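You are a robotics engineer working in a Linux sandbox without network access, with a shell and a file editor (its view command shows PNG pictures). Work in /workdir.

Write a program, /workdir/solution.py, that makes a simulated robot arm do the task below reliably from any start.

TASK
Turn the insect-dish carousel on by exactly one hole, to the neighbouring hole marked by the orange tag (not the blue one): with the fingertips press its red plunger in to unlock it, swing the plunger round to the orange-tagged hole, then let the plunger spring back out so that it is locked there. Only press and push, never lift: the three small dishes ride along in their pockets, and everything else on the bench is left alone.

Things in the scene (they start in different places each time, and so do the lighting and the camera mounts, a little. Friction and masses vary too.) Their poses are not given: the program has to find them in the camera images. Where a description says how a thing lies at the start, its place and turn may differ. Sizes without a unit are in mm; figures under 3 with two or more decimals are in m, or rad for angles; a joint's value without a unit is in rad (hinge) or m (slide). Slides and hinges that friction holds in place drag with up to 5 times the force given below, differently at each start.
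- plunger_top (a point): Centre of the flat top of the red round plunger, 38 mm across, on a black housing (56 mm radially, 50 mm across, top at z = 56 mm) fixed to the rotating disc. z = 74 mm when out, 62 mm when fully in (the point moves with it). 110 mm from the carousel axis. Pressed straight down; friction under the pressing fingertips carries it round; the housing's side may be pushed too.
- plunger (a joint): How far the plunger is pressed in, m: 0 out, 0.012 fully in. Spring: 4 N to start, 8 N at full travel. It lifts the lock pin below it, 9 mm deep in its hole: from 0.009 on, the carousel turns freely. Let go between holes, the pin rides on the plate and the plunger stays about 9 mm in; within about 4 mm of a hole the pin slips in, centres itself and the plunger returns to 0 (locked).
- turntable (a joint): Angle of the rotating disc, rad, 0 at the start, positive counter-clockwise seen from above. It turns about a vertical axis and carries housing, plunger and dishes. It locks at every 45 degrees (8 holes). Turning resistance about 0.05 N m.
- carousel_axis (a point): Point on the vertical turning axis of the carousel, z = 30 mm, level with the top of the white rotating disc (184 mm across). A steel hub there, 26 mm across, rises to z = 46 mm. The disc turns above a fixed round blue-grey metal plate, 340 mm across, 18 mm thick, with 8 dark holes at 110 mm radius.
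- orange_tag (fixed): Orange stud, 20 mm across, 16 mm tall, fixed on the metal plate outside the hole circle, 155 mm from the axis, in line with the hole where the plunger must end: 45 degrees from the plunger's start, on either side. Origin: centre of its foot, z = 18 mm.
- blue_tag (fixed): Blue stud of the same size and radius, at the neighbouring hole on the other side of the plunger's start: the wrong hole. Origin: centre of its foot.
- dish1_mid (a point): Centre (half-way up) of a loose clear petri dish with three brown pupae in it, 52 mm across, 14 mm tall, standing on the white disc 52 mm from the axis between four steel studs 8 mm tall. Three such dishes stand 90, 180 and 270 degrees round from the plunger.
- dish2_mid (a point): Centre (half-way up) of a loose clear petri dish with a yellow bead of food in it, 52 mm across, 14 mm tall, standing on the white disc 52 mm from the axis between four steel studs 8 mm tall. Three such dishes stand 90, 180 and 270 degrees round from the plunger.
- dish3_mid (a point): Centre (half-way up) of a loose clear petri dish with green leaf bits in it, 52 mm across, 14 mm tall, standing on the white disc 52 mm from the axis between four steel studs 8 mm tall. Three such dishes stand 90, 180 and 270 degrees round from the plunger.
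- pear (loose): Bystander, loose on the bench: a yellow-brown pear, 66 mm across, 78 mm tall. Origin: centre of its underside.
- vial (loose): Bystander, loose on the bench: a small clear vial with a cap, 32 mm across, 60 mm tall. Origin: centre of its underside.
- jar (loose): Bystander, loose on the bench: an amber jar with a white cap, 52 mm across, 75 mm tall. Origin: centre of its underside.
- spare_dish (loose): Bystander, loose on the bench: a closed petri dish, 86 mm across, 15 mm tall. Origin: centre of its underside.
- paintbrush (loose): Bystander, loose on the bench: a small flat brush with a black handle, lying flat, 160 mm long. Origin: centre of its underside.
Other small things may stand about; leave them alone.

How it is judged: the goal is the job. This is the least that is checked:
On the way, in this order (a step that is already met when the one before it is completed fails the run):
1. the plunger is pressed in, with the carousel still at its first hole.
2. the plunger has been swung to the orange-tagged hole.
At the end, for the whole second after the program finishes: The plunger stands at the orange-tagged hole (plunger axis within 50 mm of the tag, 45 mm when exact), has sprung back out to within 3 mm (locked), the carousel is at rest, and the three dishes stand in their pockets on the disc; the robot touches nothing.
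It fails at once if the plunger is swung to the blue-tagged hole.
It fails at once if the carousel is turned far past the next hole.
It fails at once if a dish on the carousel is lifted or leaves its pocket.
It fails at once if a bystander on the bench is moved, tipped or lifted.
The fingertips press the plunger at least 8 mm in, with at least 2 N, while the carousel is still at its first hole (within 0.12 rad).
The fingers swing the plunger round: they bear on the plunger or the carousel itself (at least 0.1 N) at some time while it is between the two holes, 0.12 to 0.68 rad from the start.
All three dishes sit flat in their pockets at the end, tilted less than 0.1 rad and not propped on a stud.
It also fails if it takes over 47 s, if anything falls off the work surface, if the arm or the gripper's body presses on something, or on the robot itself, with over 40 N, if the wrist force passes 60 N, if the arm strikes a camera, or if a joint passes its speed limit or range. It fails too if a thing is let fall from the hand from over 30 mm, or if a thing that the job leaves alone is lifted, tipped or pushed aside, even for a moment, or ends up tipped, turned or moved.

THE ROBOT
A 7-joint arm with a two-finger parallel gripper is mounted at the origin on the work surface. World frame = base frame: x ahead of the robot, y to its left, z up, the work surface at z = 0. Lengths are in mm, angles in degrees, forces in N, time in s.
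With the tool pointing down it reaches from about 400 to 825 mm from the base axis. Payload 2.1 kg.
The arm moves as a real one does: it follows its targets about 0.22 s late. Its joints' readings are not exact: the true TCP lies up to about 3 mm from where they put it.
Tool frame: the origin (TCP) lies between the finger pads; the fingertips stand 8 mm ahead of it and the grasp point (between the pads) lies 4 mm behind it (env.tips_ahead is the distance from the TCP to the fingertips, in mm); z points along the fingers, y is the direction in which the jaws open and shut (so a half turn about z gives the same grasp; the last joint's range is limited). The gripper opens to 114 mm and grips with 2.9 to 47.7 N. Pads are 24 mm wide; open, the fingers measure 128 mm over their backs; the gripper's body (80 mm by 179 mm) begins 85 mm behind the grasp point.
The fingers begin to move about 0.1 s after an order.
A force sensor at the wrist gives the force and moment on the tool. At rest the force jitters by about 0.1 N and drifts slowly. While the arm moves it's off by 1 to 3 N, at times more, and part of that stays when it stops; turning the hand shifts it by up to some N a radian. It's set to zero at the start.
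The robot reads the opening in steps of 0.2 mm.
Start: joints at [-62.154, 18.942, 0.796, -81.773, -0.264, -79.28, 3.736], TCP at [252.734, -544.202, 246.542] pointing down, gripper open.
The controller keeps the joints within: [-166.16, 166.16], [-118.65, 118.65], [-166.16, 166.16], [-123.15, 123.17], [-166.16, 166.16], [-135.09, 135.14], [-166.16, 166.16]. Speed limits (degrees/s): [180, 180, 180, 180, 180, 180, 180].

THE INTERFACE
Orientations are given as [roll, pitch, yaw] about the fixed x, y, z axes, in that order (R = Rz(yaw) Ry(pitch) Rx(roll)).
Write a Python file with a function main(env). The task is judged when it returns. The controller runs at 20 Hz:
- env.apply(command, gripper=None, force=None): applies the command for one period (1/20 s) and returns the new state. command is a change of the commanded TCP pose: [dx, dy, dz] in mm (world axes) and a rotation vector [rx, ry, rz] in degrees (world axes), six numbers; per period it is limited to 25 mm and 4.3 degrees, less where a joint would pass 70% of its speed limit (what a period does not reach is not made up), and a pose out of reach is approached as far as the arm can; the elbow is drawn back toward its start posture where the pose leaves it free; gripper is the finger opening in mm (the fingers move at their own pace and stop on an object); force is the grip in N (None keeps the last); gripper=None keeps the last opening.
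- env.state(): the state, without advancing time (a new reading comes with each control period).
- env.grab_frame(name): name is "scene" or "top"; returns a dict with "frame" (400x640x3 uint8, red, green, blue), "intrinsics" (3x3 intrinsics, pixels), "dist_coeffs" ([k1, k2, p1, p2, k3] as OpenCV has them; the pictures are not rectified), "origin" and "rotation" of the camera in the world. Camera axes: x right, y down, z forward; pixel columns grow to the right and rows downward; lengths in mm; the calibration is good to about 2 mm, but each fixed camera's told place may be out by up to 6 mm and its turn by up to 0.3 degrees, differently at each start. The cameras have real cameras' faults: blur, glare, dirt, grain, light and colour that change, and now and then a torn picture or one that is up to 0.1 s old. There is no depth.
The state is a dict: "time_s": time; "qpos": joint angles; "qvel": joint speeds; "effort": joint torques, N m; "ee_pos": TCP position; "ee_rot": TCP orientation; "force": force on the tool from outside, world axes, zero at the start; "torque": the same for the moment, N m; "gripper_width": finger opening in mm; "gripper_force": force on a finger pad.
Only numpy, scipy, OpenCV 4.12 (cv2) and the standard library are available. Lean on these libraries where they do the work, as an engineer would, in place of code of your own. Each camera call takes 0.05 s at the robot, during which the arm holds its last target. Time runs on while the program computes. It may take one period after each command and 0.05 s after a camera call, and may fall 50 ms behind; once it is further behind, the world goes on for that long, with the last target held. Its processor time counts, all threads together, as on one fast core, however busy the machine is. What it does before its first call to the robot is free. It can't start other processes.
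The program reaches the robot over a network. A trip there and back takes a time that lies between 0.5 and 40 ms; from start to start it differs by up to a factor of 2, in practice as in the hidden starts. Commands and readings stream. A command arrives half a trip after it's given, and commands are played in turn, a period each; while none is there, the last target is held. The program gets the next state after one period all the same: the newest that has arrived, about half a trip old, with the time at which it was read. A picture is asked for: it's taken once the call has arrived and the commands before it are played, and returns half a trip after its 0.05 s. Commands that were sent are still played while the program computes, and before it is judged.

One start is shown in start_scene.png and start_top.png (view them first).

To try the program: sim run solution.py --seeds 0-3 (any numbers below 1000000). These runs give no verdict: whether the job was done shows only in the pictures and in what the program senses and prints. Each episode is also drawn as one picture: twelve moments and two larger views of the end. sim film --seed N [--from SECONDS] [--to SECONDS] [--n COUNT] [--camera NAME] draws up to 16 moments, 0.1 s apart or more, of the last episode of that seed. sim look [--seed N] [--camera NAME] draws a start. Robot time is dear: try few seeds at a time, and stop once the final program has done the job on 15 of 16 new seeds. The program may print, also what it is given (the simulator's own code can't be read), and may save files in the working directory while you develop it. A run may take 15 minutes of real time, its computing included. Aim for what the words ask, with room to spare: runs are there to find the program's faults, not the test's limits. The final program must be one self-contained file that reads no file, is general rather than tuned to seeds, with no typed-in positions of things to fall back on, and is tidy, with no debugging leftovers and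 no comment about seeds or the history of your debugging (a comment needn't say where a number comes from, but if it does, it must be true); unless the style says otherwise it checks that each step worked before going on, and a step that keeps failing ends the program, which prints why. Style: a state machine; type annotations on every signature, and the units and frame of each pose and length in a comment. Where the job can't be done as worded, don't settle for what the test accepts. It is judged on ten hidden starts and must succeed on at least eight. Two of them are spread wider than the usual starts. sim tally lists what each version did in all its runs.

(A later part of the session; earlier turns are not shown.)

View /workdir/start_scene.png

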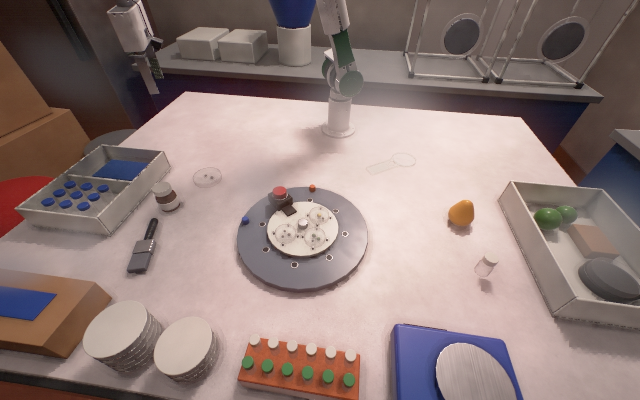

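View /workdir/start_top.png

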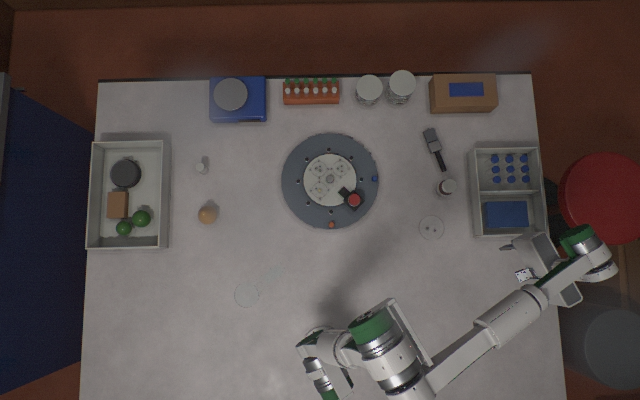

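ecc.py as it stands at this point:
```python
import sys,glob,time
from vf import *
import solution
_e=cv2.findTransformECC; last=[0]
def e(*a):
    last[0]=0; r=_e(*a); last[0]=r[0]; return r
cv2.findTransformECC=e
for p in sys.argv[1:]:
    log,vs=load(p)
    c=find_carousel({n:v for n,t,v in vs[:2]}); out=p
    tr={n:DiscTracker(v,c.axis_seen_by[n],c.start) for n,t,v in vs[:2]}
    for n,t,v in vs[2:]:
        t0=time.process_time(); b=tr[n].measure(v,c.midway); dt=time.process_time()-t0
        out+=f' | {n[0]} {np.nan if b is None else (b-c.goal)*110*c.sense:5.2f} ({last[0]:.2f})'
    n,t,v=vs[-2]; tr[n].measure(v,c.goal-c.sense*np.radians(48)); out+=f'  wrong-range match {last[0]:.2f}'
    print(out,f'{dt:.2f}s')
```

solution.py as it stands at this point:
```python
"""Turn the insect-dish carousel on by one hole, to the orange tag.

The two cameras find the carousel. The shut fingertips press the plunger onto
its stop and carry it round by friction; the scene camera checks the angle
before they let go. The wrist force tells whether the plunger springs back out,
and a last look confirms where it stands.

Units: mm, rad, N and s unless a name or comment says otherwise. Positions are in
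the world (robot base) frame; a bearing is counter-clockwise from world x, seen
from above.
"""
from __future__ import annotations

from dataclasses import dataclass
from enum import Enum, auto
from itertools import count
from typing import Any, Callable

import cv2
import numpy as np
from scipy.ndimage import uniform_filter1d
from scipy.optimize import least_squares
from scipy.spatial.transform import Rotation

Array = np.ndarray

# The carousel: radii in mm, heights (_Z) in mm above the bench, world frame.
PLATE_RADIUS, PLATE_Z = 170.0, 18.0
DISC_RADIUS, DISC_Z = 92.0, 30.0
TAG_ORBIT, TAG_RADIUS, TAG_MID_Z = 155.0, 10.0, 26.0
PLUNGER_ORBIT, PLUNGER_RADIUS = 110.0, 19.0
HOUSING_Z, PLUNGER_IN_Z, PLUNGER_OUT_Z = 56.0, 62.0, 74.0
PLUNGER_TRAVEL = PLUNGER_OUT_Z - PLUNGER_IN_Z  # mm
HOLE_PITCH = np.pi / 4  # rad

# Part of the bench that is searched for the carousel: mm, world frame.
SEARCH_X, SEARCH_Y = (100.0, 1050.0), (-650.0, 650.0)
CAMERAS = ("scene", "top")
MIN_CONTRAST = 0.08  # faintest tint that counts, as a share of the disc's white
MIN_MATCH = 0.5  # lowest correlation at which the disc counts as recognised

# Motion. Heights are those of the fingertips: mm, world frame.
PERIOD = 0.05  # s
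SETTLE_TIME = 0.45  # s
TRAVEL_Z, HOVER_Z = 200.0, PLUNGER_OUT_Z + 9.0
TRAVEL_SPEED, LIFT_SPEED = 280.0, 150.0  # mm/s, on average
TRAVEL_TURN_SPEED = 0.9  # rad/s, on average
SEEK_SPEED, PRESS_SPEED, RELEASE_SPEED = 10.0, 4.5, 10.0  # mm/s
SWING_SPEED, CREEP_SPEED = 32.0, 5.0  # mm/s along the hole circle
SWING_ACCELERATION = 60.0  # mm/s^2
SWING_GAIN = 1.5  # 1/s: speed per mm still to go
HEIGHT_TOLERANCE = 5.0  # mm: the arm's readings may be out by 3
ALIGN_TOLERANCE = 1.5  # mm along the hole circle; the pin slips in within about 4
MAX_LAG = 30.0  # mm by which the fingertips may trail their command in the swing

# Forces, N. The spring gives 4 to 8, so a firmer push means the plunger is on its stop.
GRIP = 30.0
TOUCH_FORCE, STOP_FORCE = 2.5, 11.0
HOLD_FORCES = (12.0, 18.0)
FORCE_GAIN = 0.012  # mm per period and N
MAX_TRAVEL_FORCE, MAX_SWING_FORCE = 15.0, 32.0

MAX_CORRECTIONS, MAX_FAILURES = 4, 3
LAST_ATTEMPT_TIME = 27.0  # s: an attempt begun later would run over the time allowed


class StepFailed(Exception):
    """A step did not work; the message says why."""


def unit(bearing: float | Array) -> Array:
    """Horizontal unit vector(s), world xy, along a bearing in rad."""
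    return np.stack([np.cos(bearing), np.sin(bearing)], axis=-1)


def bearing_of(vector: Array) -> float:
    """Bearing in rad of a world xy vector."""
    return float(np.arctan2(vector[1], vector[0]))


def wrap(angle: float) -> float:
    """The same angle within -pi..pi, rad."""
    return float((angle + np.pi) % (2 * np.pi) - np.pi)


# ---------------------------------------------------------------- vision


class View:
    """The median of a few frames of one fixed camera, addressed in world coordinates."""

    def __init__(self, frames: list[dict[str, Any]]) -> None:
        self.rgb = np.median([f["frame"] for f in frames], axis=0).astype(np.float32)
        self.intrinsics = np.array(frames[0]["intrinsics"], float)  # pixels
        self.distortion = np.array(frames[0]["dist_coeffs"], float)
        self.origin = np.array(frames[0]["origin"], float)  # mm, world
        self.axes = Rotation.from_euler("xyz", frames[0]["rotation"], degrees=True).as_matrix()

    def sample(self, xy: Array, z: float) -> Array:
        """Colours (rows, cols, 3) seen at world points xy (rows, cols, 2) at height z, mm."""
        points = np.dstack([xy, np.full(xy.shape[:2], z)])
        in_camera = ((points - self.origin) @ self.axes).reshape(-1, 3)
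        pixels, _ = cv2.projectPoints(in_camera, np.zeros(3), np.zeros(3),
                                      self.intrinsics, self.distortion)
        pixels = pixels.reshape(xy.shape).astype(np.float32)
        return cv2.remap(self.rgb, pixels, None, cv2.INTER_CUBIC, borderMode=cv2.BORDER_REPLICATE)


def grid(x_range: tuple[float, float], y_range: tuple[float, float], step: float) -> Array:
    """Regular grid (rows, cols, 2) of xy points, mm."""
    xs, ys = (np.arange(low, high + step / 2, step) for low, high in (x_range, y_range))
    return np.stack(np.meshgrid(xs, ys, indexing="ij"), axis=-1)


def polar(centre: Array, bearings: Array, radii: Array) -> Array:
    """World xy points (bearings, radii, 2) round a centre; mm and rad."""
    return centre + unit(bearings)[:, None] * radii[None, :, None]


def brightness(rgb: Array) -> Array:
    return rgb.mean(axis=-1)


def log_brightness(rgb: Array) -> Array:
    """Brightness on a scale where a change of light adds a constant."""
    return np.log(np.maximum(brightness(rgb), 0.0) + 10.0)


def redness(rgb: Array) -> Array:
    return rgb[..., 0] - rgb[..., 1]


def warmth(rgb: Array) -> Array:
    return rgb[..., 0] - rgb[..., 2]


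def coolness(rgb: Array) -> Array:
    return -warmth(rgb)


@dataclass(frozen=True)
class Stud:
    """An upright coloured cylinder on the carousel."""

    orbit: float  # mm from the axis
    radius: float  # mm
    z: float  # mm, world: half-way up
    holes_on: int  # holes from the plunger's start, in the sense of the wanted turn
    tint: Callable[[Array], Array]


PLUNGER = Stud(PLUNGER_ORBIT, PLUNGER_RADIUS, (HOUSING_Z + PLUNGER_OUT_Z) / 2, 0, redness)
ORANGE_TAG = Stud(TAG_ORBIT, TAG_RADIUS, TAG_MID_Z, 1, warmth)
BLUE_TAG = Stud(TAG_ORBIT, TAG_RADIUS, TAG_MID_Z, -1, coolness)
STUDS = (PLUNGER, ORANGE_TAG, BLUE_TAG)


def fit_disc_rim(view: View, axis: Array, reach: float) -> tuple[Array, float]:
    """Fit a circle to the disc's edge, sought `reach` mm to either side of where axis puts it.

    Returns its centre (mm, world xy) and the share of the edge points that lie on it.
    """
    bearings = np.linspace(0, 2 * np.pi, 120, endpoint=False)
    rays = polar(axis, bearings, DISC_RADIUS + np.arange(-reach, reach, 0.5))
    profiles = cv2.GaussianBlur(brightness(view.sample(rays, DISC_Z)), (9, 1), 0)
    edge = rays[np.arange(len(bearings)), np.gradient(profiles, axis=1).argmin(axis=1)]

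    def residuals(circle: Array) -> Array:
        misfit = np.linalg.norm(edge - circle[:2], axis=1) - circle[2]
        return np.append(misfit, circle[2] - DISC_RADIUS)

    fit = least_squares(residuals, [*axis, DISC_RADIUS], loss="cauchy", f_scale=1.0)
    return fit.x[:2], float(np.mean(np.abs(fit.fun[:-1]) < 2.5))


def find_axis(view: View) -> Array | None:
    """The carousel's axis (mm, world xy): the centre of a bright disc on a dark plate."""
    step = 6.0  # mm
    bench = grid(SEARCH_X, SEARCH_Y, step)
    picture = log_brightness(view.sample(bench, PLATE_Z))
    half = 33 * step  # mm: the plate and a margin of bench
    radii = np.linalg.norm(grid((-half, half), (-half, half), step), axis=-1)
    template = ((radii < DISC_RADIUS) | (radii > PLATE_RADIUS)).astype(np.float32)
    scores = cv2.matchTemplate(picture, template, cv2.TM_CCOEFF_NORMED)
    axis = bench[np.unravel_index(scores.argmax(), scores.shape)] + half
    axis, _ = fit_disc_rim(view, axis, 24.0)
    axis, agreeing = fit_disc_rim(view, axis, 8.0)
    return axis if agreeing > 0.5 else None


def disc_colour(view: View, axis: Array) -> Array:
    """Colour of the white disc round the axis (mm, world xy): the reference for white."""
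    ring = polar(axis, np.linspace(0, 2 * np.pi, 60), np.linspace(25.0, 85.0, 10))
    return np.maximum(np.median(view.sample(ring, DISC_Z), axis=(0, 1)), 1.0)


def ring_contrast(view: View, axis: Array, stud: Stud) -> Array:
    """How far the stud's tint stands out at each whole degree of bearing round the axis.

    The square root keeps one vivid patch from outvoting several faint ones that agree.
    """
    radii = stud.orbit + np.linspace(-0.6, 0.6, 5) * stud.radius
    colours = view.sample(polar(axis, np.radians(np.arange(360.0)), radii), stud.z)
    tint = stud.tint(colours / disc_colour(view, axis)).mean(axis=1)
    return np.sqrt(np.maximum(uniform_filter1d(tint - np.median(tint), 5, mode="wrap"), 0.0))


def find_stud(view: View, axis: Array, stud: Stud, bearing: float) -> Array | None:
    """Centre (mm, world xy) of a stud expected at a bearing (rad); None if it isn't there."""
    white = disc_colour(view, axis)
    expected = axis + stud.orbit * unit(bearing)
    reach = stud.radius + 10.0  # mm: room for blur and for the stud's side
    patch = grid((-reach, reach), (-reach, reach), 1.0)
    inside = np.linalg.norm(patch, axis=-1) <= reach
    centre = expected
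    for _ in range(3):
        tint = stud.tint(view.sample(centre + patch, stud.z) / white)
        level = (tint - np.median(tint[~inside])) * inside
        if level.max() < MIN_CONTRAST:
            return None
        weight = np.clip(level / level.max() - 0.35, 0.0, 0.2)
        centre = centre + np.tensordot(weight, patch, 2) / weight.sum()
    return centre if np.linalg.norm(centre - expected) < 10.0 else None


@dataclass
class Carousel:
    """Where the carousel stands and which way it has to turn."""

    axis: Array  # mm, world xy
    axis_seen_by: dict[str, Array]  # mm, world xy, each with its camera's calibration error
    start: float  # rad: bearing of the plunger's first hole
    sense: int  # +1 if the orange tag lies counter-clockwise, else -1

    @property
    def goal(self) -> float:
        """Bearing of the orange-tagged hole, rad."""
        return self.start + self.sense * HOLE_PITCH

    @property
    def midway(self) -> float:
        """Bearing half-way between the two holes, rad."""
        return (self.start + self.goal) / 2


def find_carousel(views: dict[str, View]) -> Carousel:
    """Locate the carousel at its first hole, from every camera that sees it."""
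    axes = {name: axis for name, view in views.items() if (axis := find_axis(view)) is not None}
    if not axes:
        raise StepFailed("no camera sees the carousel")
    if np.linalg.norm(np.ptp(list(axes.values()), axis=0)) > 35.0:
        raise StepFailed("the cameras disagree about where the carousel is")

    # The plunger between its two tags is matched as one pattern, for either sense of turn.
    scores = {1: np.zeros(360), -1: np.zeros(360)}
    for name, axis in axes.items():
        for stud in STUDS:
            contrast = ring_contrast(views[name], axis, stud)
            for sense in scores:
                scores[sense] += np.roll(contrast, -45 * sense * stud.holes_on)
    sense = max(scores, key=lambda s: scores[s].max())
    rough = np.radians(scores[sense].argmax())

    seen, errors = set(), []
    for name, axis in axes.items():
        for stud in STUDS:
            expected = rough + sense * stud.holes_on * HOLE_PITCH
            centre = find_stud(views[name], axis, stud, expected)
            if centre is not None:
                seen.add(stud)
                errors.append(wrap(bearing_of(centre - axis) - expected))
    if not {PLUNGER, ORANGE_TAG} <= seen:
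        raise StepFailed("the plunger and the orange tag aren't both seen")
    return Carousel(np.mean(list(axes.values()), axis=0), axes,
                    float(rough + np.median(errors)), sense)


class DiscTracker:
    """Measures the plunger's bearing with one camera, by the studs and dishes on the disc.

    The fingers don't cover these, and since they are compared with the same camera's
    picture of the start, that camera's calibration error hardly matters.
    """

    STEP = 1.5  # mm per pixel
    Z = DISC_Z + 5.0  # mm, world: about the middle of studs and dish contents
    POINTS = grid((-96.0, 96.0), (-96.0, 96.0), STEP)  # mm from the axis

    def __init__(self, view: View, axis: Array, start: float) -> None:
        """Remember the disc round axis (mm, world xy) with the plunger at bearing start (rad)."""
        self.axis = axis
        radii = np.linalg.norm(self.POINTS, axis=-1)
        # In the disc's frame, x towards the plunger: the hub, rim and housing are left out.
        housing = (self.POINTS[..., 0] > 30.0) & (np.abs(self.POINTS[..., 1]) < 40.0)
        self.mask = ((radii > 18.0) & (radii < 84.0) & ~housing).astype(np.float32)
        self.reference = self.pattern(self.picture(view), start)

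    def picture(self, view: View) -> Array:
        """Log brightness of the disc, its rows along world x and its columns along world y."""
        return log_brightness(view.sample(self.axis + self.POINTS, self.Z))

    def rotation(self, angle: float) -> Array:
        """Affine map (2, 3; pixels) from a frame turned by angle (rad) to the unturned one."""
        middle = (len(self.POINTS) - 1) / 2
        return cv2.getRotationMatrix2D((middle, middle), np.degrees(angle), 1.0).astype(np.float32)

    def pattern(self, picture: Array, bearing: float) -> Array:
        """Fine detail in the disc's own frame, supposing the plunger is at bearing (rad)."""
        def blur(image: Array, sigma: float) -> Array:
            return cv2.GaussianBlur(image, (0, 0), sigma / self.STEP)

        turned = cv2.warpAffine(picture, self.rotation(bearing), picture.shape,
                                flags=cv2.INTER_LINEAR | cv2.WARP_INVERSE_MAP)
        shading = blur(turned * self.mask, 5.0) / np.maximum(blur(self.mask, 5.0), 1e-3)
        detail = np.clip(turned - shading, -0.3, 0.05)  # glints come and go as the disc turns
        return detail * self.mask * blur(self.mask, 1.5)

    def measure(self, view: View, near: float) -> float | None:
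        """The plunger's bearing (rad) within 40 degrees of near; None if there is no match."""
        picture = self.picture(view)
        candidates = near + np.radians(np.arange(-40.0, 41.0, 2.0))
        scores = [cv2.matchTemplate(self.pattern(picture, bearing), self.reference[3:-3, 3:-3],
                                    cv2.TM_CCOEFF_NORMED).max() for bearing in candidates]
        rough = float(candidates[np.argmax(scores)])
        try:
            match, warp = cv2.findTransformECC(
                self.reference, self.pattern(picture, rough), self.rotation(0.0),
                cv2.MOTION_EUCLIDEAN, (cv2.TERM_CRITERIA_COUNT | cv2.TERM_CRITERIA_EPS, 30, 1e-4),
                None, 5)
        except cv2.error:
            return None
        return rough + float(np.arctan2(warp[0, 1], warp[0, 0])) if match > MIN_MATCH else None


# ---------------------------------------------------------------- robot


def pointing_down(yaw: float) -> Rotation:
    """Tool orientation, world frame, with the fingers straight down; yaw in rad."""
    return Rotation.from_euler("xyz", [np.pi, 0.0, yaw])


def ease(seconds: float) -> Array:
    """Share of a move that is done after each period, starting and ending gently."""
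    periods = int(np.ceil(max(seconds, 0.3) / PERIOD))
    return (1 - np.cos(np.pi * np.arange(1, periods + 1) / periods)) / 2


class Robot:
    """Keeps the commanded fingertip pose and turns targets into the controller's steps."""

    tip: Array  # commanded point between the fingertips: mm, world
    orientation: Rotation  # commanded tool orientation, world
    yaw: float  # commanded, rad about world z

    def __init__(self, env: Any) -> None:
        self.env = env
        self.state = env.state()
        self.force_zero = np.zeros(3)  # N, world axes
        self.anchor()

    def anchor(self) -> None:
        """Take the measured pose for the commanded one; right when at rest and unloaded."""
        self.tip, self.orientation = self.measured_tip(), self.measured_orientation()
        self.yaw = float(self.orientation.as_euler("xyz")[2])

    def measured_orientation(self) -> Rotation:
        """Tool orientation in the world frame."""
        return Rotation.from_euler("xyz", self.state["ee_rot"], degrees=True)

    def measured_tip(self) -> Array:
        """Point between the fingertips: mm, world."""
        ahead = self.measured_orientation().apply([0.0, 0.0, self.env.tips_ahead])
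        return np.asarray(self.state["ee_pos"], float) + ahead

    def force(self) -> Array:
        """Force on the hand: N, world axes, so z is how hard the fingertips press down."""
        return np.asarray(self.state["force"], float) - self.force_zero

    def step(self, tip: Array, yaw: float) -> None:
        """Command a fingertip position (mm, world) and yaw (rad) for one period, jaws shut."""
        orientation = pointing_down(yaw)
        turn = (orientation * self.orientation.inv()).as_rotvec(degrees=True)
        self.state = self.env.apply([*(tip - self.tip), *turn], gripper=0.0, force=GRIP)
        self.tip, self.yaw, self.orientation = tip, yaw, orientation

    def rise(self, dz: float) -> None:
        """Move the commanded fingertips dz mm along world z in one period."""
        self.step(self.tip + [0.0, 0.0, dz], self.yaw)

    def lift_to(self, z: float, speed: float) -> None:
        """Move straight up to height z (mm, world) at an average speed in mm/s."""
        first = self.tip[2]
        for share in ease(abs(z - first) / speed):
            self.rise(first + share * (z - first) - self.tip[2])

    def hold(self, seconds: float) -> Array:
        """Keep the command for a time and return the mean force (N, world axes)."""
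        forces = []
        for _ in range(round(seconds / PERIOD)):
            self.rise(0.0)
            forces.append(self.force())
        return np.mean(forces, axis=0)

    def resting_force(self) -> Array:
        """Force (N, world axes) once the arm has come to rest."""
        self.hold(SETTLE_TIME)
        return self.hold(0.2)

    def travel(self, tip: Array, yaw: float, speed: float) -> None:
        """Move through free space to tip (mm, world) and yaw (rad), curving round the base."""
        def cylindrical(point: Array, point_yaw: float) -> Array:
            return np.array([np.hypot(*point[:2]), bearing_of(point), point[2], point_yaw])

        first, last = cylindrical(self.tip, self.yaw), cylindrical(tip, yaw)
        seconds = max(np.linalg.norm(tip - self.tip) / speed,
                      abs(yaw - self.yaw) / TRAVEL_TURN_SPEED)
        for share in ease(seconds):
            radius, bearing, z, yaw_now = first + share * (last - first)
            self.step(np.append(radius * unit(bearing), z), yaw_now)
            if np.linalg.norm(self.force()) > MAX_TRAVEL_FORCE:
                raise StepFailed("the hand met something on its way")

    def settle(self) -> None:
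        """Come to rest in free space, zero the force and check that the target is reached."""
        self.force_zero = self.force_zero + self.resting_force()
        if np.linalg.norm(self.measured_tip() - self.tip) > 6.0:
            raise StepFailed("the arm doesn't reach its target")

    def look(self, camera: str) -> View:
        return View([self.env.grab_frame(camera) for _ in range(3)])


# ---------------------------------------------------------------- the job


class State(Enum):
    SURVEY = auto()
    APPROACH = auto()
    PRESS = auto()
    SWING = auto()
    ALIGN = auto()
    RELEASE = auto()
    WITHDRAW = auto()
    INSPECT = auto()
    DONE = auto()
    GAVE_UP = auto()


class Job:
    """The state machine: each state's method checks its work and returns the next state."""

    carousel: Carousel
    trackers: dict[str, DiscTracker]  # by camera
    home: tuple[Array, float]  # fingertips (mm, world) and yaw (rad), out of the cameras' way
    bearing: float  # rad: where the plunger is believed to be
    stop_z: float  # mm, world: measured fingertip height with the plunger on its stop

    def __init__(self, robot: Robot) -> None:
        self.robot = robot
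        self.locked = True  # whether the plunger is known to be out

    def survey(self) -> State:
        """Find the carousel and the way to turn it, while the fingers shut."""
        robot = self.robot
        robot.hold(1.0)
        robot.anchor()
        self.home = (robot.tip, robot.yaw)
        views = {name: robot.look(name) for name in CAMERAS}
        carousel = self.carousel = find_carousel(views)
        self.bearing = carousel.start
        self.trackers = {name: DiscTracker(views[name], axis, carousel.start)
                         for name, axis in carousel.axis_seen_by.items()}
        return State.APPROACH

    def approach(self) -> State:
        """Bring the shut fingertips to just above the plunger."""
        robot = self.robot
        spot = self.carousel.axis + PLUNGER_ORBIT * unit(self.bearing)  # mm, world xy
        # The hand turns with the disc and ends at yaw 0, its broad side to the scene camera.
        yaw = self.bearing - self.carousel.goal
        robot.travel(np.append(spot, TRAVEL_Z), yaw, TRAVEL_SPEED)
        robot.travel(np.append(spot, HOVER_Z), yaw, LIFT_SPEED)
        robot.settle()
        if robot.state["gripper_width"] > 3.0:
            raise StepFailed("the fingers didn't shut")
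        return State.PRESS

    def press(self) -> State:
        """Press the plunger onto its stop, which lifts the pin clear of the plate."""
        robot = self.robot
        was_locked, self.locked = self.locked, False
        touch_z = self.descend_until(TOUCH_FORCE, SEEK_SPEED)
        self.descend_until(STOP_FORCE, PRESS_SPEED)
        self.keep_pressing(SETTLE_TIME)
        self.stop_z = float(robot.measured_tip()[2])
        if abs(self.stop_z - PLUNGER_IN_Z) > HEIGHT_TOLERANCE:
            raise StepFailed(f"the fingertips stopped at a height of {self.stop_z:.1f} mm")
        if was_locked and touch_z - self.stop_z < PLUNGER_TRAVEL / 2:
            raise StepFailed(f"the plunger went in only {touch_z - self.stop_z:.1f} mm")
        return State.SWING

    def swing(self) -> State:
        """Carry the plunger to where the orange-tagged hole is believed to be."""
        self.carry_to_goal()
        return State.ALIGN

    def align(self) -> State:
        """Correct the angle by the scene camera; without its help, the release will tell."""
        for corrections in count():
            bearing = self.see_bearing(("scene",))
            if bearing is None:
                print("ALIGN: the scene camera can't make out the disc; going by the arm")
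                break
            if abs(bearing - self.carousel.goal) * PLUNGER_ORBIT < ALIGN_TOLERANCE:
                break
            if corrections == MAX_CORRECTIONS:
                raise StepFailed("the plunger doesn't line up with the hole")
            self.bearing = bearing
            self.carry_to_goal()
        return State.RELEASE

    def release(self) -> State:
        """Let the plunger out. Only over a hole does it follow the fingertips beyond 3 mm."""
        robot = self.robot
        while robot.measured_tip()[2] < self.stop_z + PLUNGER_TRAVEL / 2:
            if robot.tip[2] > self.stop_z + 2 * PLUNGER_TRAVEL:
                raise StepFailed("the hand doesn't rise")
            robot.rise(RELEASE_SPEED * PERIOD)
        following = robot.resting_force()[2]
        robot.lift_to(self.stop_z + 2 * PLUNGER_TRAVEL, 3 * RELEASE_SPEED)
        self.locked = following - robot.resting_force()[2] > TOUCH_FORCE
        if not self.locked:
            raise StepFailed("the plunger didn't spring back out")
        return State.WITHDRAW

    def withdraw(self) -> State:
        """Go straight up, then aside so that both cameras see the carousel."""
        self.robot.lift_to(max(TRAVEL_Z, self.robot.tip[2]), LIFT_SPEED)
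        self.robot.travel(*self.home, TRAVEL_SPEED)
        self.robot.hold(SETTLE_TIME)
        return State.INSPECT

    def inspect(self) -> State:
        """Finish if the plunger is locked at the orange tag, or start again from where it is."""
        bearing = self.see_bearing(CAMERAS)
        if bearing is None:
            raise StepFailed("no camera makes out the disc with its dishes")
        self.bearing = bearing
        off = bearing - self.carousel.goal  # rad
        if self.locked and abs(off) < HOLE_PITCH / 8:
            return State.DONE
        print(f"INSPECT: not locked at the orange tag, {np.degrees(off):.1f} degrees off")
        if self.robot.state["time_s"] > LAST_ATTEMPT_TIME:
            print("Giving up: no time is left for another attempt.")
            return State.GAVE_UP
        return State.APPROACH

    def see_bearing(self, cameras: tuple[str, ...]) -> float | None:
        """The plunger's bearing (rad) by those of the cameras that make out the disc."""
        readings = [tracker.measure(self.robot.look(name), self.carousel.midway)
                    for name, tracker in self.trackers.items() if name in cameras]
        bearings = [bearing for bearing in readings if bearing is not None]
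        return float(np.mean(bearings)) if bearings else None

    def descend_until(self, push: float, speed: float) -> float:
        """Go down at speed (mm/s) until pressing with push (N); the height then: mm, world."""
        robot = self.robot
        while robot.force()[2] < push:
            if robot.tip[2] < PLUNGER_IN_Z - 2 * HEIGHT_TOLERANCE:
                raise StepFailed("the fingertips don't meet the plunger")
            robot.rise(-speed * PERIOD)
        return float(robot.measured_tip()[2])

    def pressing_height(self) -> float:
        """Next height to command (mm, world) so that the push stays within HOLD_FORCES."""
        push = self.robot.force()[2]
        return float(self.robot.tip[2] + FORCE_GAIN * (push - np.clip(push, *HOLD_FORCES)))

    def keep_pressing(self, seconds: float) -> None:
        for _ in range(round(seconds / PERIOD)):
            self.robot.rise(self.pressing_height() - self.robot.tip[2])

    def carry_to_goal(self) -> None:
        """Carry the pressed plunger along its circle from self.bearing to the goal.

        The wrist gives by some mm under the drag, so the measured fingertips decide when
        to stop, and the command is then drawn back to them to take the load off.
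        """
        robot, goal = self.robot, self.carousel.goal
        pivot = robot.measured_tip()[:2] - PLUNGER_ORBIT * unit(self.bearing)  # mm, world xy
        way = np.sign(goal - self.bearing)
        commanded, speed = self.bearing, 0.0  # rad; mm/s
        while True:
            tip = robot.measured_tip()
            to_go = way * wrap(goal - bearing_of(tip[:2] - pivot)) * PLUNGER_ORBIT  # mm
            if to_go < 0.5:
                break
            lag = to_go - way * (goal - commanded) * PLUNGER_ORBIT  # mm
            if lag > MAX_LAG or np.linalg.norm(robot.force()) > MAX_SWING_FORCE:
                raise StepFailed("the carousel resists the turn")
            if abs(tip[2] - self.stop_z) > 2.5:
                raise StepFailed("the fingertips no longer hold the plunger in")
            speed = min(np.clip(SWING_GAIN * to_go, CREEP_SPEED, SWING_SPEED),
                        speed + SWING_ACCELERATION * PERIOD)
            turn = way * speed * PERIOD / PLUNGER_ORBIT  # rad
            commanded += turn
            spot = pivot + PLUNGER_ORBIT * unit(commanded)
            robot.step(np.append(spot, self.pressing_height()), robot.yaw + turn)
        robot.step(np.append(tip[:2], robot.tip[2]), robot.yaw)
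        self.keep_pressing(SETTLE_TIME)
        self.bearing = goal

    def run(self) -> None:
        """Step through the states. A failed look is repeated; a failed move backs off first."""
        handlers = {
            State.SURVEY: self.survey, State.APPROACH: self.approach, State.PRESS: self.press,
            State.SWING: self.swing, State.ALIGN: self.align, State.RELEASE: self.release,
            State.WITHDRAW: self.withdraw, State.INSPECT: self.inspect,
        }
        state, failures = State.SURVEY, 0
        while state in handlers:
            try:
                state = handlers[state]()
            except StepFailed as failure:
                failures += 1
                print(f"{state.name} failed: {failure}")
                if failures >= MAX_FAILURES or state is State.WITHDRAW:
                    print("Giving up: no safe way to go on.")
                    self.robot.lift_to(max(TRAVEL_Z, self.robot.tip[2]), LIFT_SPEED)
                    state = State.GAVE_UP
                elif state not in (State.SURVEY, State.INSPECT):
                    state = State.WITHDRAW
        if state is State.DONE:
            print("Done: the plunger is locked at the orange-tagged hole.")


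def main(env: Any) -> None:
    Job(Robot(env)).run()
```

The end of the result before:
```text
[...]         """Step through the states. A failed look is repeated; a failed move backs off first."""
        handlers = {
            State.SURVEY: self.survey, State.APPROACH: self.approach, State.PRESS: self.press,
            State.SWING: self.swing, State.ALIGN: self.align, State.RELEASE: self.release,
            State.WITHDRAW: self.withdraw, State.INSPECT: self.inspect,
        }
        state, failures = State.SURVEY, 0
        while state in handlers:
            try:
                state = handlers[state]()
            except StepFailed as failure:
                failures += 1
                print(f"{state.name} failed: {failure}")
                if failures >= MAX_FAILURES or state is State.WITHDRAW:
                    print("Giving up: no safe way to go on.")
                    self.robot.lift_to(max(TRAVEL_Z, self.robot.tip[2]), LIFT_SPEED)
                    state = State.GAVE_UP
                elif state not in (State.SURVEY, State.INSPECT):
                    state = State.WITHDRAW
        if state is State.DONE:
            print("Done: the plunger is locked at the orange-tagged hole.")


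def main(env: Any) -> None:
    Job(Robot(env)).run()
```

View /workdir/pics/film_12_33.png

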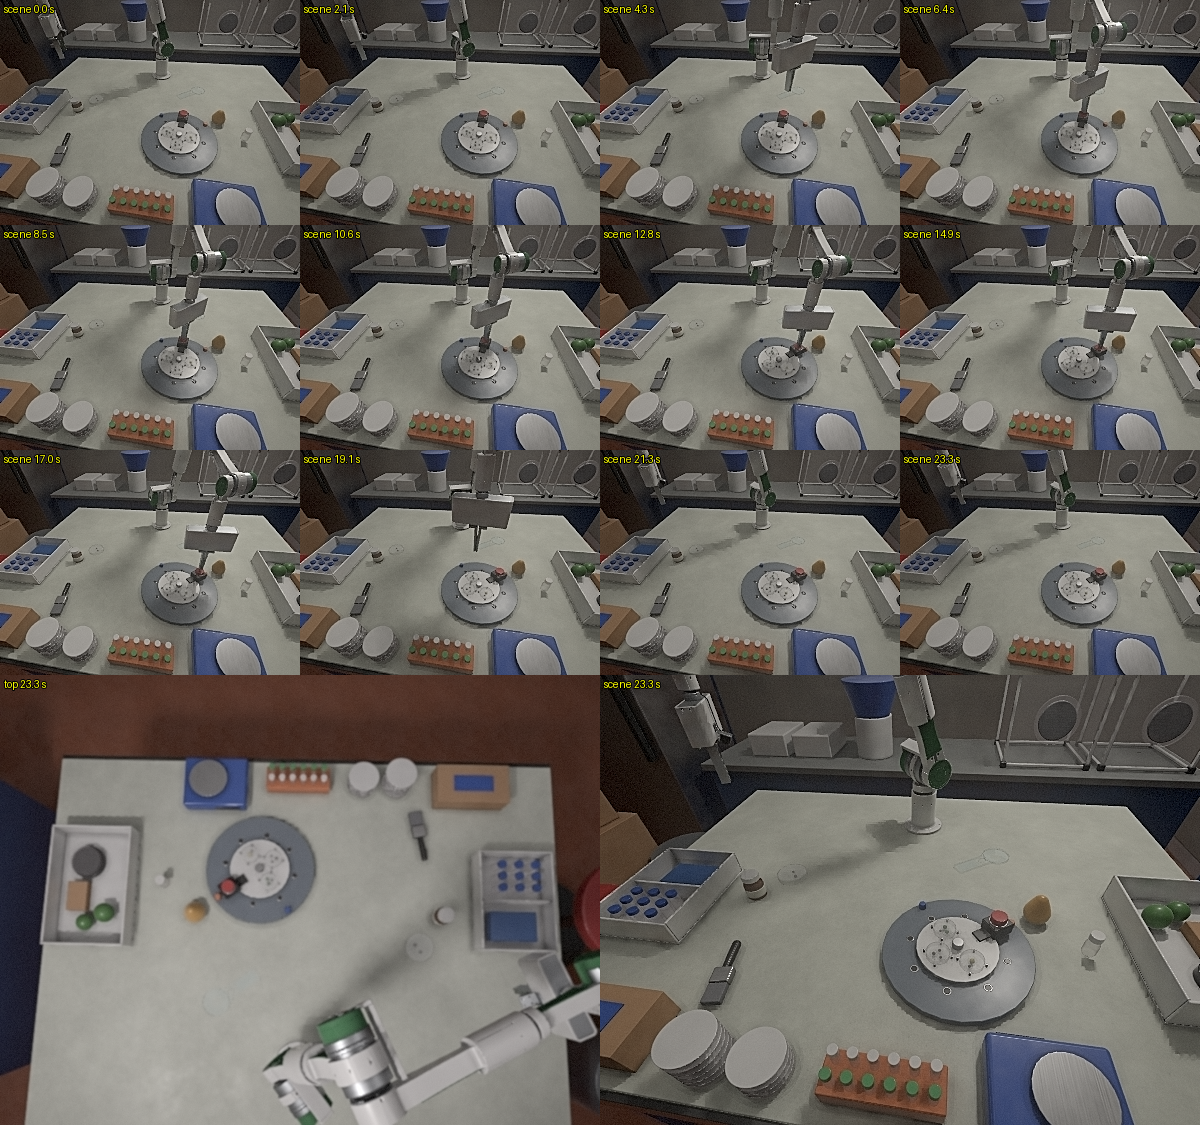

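```bash
cd /workdir; python3 - <<'E'
import re
s=open('solution.py').read()
def rep(a,b):
    global s
    assert s.count(a)==1,a
    s=s.replace(a,b)
i=s.index('class DiscTracker'); h,t=s[:i],s[i:]
h=re.sub(r'\bStud\b','Marker',h); h=re.sub(r'\bSTUDS\b','MARKERS',h); h=re.sub(r'(\b|_)stud\b',r'\1marker',h)
s=h+t
rep('''                scores[sense] += np.roll(contrast, -45 * sense * marker.holes_on)''','''                ahead = np.degrees(sense * marker.holes_on * HOLE_PITCH)
                scores[sense] += np.roll(contrast, -round(ahead))''')
rep("begun later would run","begun later could run")
rep('''GRIP = 30.0
TOUCH_FORCE, STOP_FORCE = 2.5, 11.0
HOLD_FORCES = (12.0, 18.0)
''','''GRIP = 30.0  # holds the empty jaws together
TOUCH_FORCE, STOP_FORCE = 2.5, 11.0
HOLD_FORCES = (12.0, 18.0)  # range in which the push is kept while turning
''')
rep('''        if state is State.DONE:
            print("Done: the plunger is locked at the orange-tagged hole.")
''','')
rep('''            return State.DONE
''','''            print(f"Done: locked at the orange tag, seen {np.degrees(off):.1f} degrees off")
            return State.DONE
''')
rep('''            self.bearing = bearing
            self.carry_to_goal()
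''','''            print(f"ALIGN: correcting by {np.degrees(self.carousel.goal - bearing):.1f} degrees")
            self.bearing = bearing
            self.carry_to_goal()
''')
rep('''PLUNGER = Marker(PLUNGER_ORBIT''','''PLUNGER = Marker(PLUNGER_ORBIT''')
open('solution.py','w').write(s)
import ast
for n in ast.walk(ast.parse(s)):
    if isinstance(n,ast.FunctionDef):
        assert n.returns is not None and all(a.annotation or a.arg=='self' for a in n.args.args),n.name
print(max(map(len,s.splitlines())))
E
python3 ecc.py data/run_3*.pkl data/run_df3e.pkl data/run_4268.pkl && sim run solution.py --seeds 1000-1007
```

```text
99
data/run_3ac6.pkl | s  0.63 (0.78) | s -0.55 (0.79) | t -0.26 (0.83)  wrong-range match 0.23 0.05s
data/run_3f7c.pkl | s -3.01 (0.73) | s -0.36 (0.73) | s -0.37 (0.75) | t  0.87 (0.79)  wrong-range match 0.00 0.05s
data/run_df3e.pkl | s  0.81 (0.73) | s  1.29 (0.73) | t  0.81 (0.87)  wrong-range match 0.30 0.05s
data/run_4268.pkl | s -0.86 (0.72) | s -1.04 (0.78) | t -0.83 (0.91)  wrong-range match 0.38 0.05s
seed 1000: ran (22.62 s)
  peaks (forces smoothed over 0.04 s; joint_speed as a share of its limit): {'wrist_N': 16.07, 'joint_speed': 0.22}
  printed:
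    Done: locked at the orange tag, seen -0.3 degrees off
seed 1001: ran (20.37 s, 0.05 s of it while the program computed)
  peaks (forces smoothed over 0.04 s; joint_speed as a share of its limit): {'wrist_N': 17.48, 'joint_speed': 0.19}
  printed:
    Done: locked at the orange tag, seen -0.3 degrees off
seed 1002: ran (21.66 s)
  peaks (forces smoothed over 0.04 s; joint_speed as a share of its limit): {'wrist_N': 17.94, 'joint_speed': 0.22}
  printed:
    Done: locked at the orange tag, seen 0.2 degrees off
seed 1003: ran (23.02 s, 0.05 s of it while the program computed)
  peaks (forces smoothed over 0.04 s; joint_speed as a share of its limit): {'wrist_N': 16.1, 'joint_speed': 0.25}
  printed:
    ALIGN: correcting by -1.8 degrees
    Done: locked at the orange tag, seen -0.2 degrees off
seed 1004: ran (21.92 s, 0.05 s of it while the program computed)
  peaks (forces smoothed over 0.04 s; joint_speed as a share of its limit): {'wrist_N': 15.76, 'joint_speed': 0.21}
  printed:
    Done: locked at the orange tag, seen -0.1 degrees off
seed 1005: ran (24.32 s, 0.06 s of it while the program computed)
  peaks (forces smoothed over 0.04 s; joint_speed as a share of its limit): {'wrist_N': 18.52, 'joint_speed': 0.22}
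  printed:
    ALIGN: correcting by 0.8 degrees
    Done: locked at the orange tag, seen -0.3 degrees off
seed 1006: ran (23.42 s)
  peaks (forces smoothed over 0.04 s; joint_speed as a share of its limit): {'wrist_N': 15.46, 'joint_speed': 0.21}
  printed:
    ALIGN: correcting by -1.2 degrees
    Done: locked at the orange tag, seen -0.3 degrees off
seed 1007: ran (23.71 s, 0.05 s of it while the program computed)
  peaks (forces smoothed over 0.04 s; joint_speed as a share of its limit): {'wrist_N': 16.23, 'joint_speed': 0.21}
  printed:
    Done: locked at the orange tag, seen -0.3 degrees off
seed 1000 drawn, picture: /workdir/pics/film_21_1000.png
seed 1001 drawn, picture: /workdir/pics/film_21_1001.png
seed 1002 drawn, picture: /workdir/pics/film_21_1002.png
seed 1003 drawn, picture: /workdir/pics/film_21_1003.png
seed 1004 drawn, picture: /workdir/pics/film_21_1004.png
seed 1005 drawn, picture: /workdir/pics/film_21_1005.png
seed 1006 drawn, picture: /workdir/pics/film_21_1006.png
seed 1007 drawn, picture: /workdir/pics/film_21_1007.png
8 run
```

```bash
cd /workdir; sim run solution.py --seeds 1008-1015 | grep -v drawn; sim tally; python3 - <<'E'
import cv2,glob,numpy as np
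t=[]
for s in range(1000,1016):
    im=cv2.imread(glob.glob(f'pics/film_*_{s}.png')[0])
    a=im[790:970,160:440]; b=im[860:1040,760:1070]
    x=cv2.resize(np.hstack([a,b]),None,fx=1.45,fy=1.45,interpolation=cv2.INTER_CUBIC); cv2.putText(x,str(s),(5,20),0,.7,(0,255,255),2); t.append(x)
for k in (0,1): cv2.imwrite(f'end{k}.png',np.vstack([np.hstack(t[i:i+2]) for i in range(8*k,8*k+8,2)]))
E
```

View /workdir/end0.png

View /workdir/end1.png

```text
seed 1008: ran (21.57 s, 0.05 s of it while the program computed)
  peaks (forces smoothed over 0.04 s; joint_speed as a share of its limit): {'wrist_N': 15.02, 'joint_speed': 0.2}
  printed:
    Done: locked at the orange tag, seen 0.5 degrees off
seed 1009: ran (22.02 s)
  peaks (forces smoothed over 0.04 s; joint_speed as a share of its limit): {'wrist_N': 14.57, 'joint_speed': 0.19}
  printed:
    Done: locked at the orange tag, seen -0.1 degrees off
seed 1010: ran (21.57 s, 0.05 s of it while the program computed)
  peaks (forces smoothed over 0.04 s; joint_speed as a share of its limit): {'wrist_N': 16.69, 'joint_speed': 0.18}
  printed:
    Done: locked at the orange tag, seen -0.1 degrees off
seed 1011: ran (26.18 s, 0.07 s of it while the program computed)
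  peaks (forces smoothed over 0.04 s; joint_speed as a share of its limit): {'wrist_N': 16.5, 'joint_speed': 0.21}
  printed:
    ALIGN: correcting by 1.6 degrees
    Done: locked at the orange tag, seen -0.4 degrees off
seed 1012: ran (21.92 s, 0.05 s of it while the program computed)
  peaks (forces smoothed over 0.04 s; joint_speed as a share of its limit): {'wrist_N': 20.34, 'joint_speed': 0.23}
  printed:
    Done: locked at the orange tag, seen 0.4 degrees off
seed 1013: ran (23.12 s)
  peaks (forces smoothed over 0.04 s; joint_speed as a share of its limit): {'wrist_N': 20.57, 'joint_speed': 0.24}
  printed:
    ALIGN: correcting by -1.5 degrees
    Done: locked at the orange tag, seen 0.0 degrees off
seed 1014: ran (30.08 s, 0.06 s of it while the program computed)
  peaks (forces smoothed over 0.04 s; joint_speed as a share of its limit): {'wrist_N': 19.68, 'joint_speed': 0.23}
  printed:
    ALIGN: correcting by -1.1 degrees
    ALIGN: correcting by -0.8 degrees
    ALIGN: correcting by -0.8 degrees
    ALIGN: correcting by -0.8 degrees
    ALIGN failed: the plunger doesn't line up with the hole
    INSPECT: not locked at the orange tag, 0.4 degrees off
    Giving up: no time is left for another attempt.
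seed 1015: ran (23.47 s)
  peaks (forces smoothed over 0.04 s; joint_speed as a share of its limit): {'wrist_N': 13.93, 'joint_speed': 0.21}
  printed:
    Done: locked at the orange tag, seen 0.5 degrees off
8 run
version 1, cap.py: 4 runs, on seeds 0-3; peak wrist force 0 N, highest fall 0 mm, largest shift of a thing to be left alone 0 mm
version 2, dbg.py: 1 runs, on seeds 2; peak wrist force 16 N, highest fall 0 mm, largest shift of a thing to be left alone 0 mm
version 3, dbg.py: 3 runs, on seeds 11,21,31; peak wrist force 19 N, highest fall 0 mm, largest shift of a thing to be left alone 0 mm
version 4, dbg.py: 4 runs, on seeds 11,20,23,33; peak wrist force 19 N, highest fall 0 mm, largest shift of a thing to be left alone 0 mm
version 5, dbg.py: 1 runs, on seeds 20; peak wrist force 15 N, highest fall 0 mm, largest shift of a thing to be left alone 0 mm
version 6, solution.py as it stands: 16 runs, on seeds 1000-1015; peak wrist force 21 N, highest fall 0 mm, largest shift of a thing to be left alone 0 mm
```

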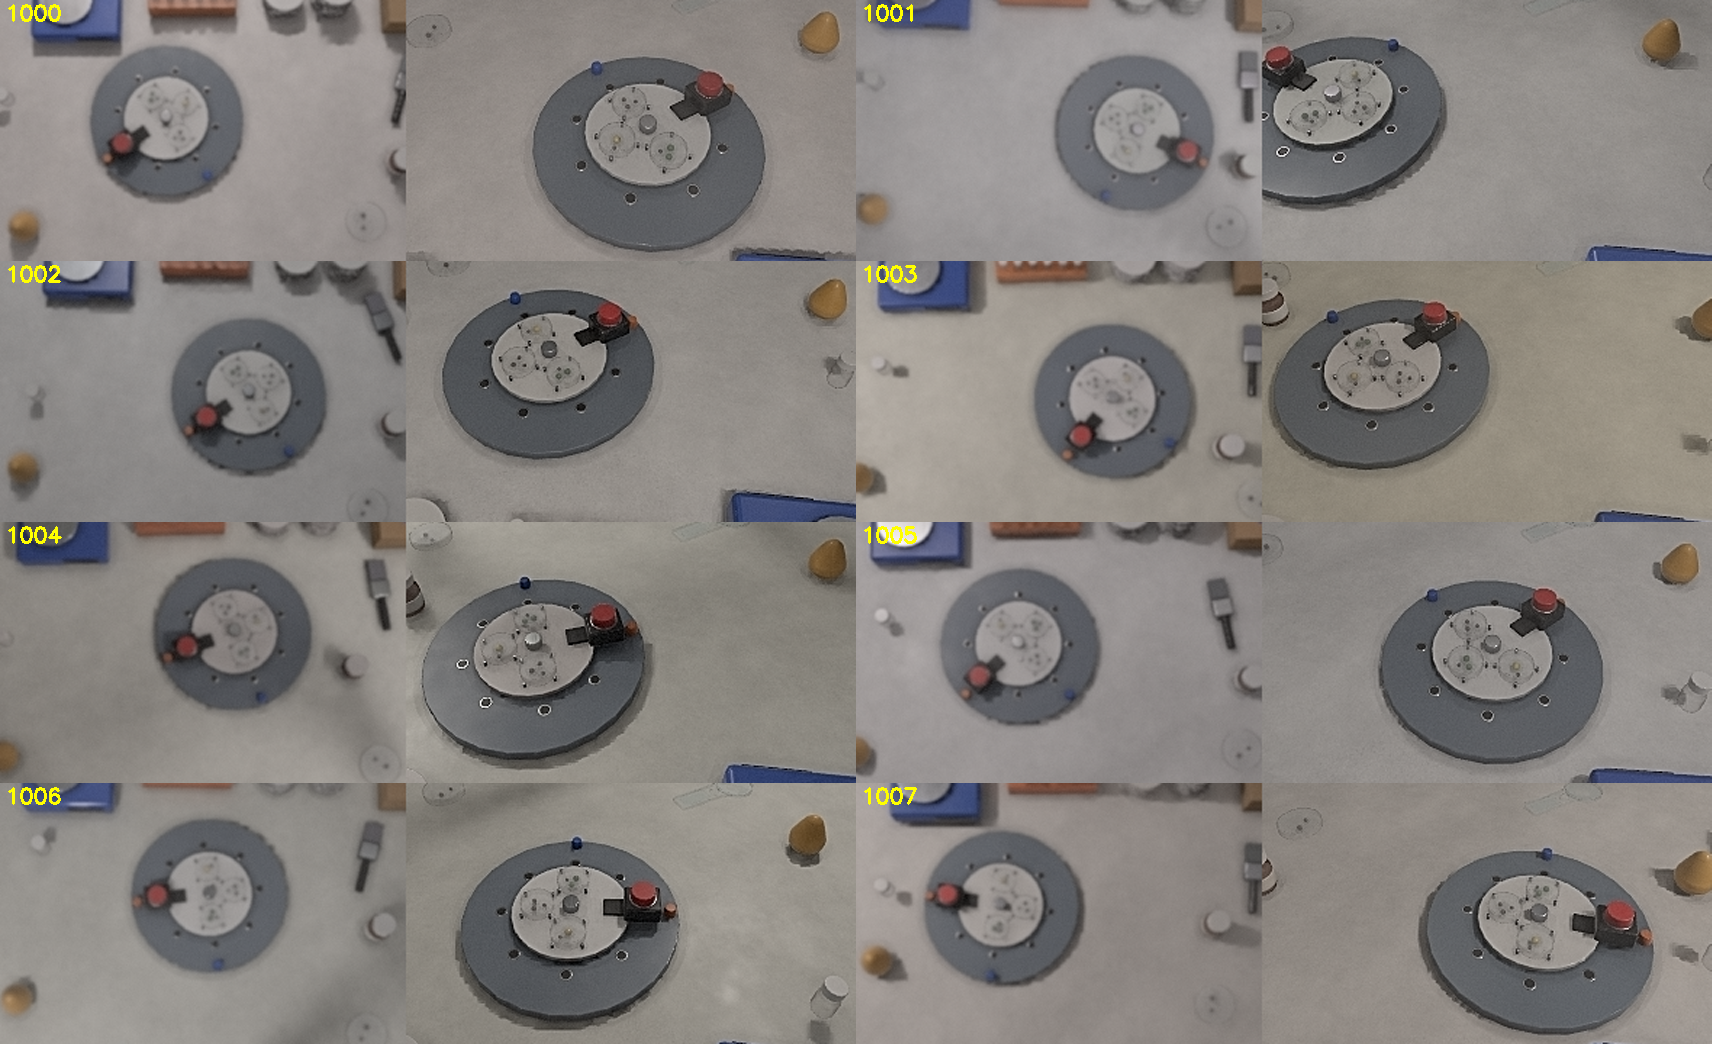

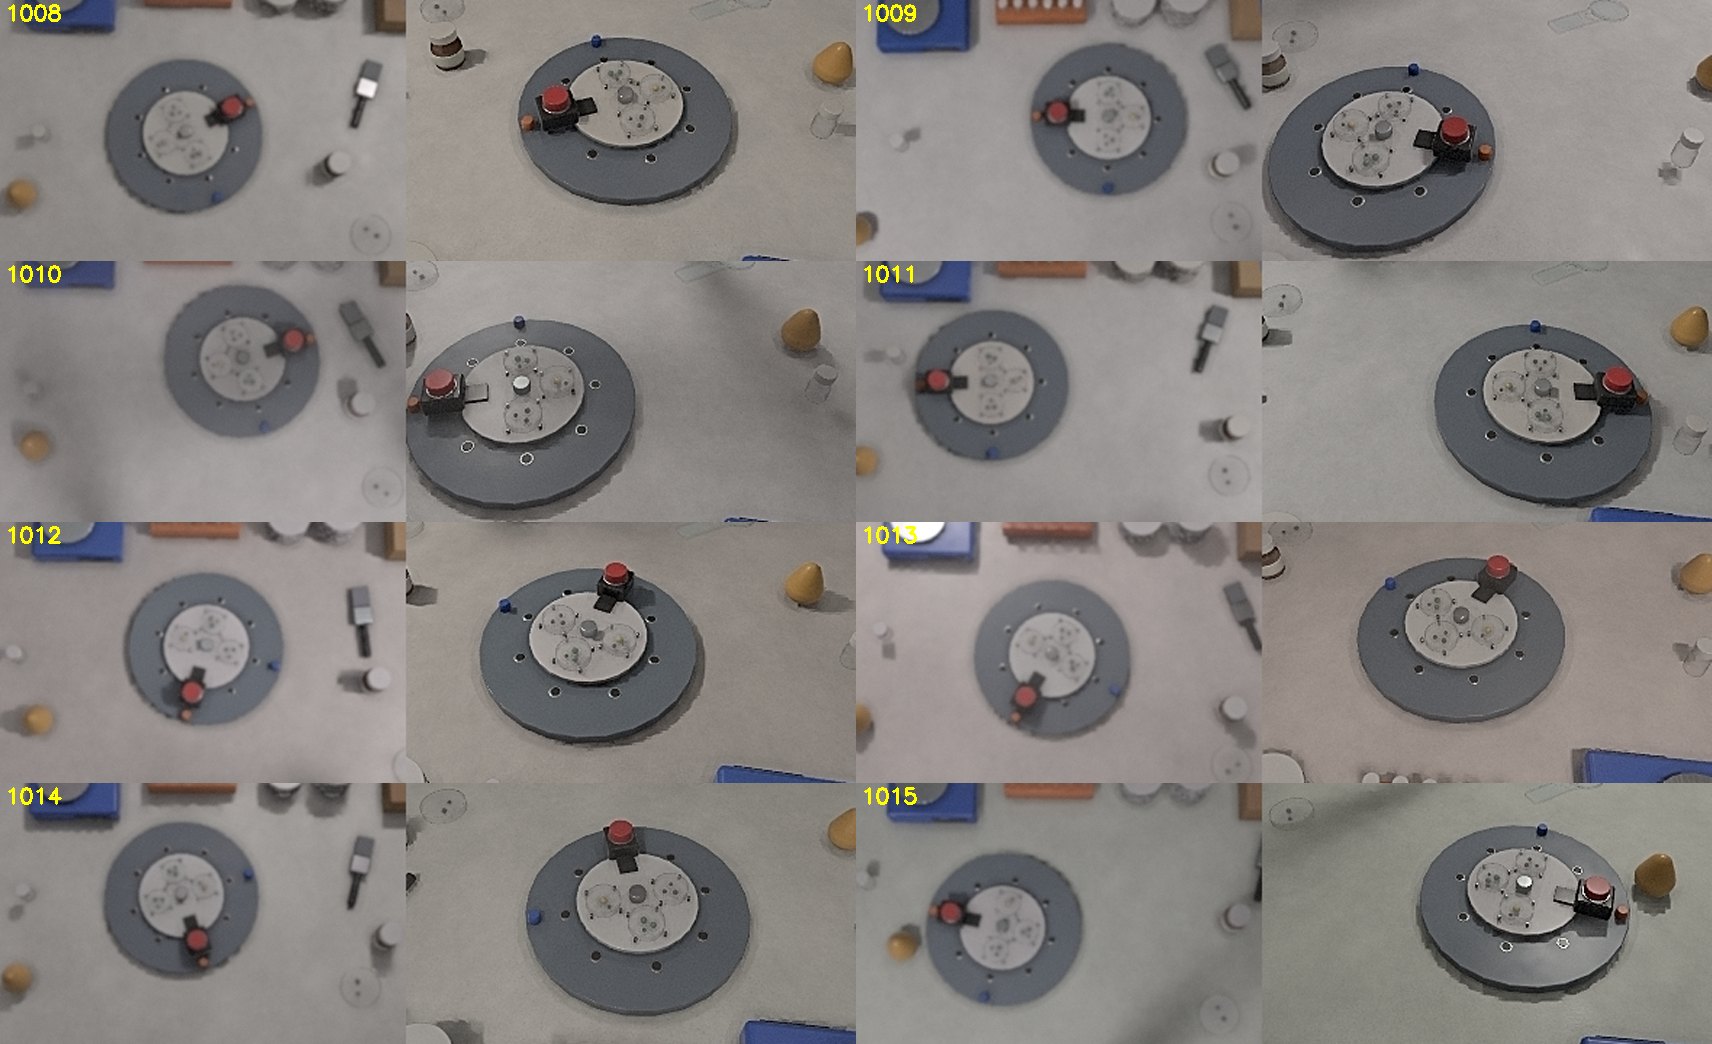

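```bash
cd /workdir; p=$(sim film --seed 1014 --from 22 --to 30 --n 4 --camera scene | grep -o '/workdir/[^ ]*png'); echo $p; cp $p f1014.png; python3 -c "
import cv2;print(cv2.imread('f1014.png').shape)"; mkdir -p dev; mv cap.py dbg.py ecc.py inject_off.txt mkdbg.sh part_vision.py pl.py tv.py vf.py view.py v.png m_*.png end?.png data looks dev/; rm -rf __pycache__; ls
```

View /workdir/f1014.png

```text
/workdir/pics/part_0_1014.png
(900, 1200, 3)
dev
f1014.png
pics
solution.py
start_scene.png
start_top.png
```

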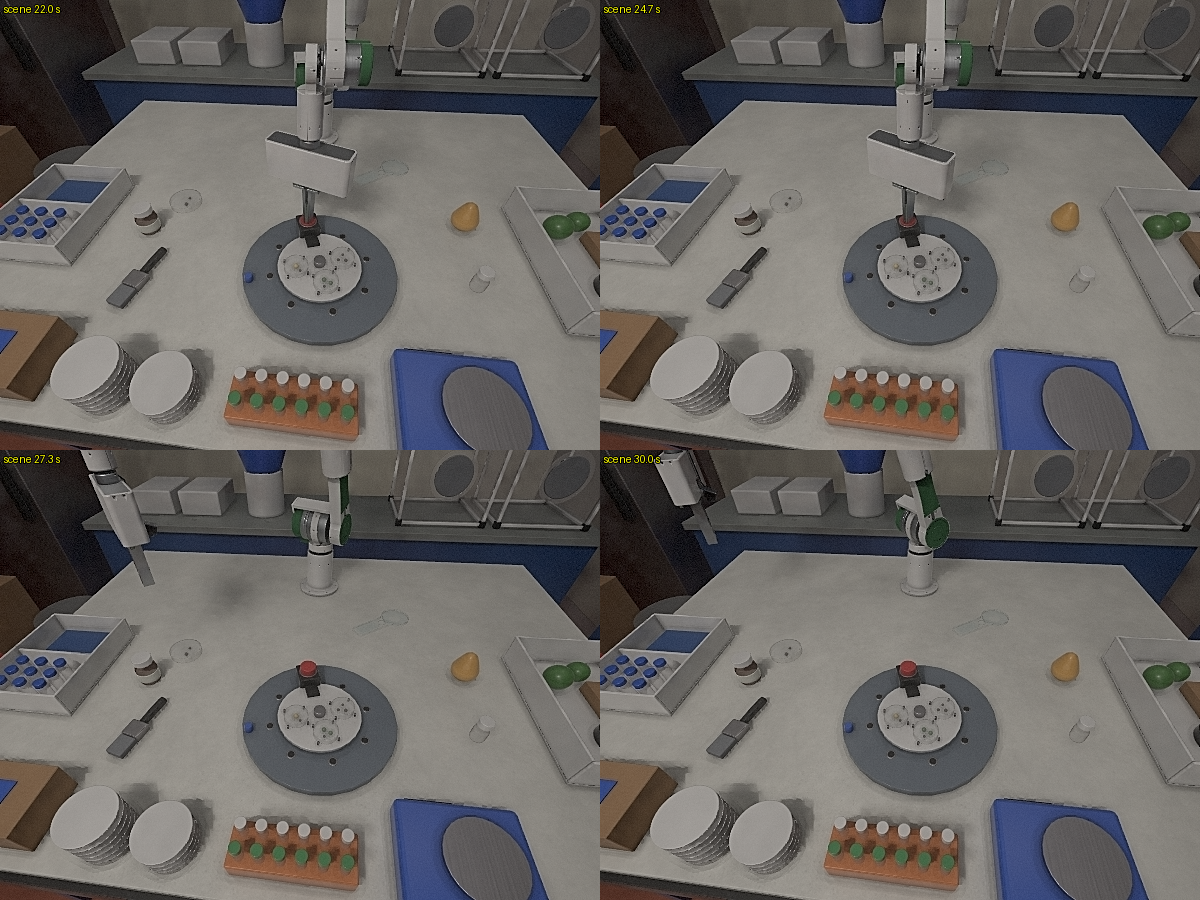

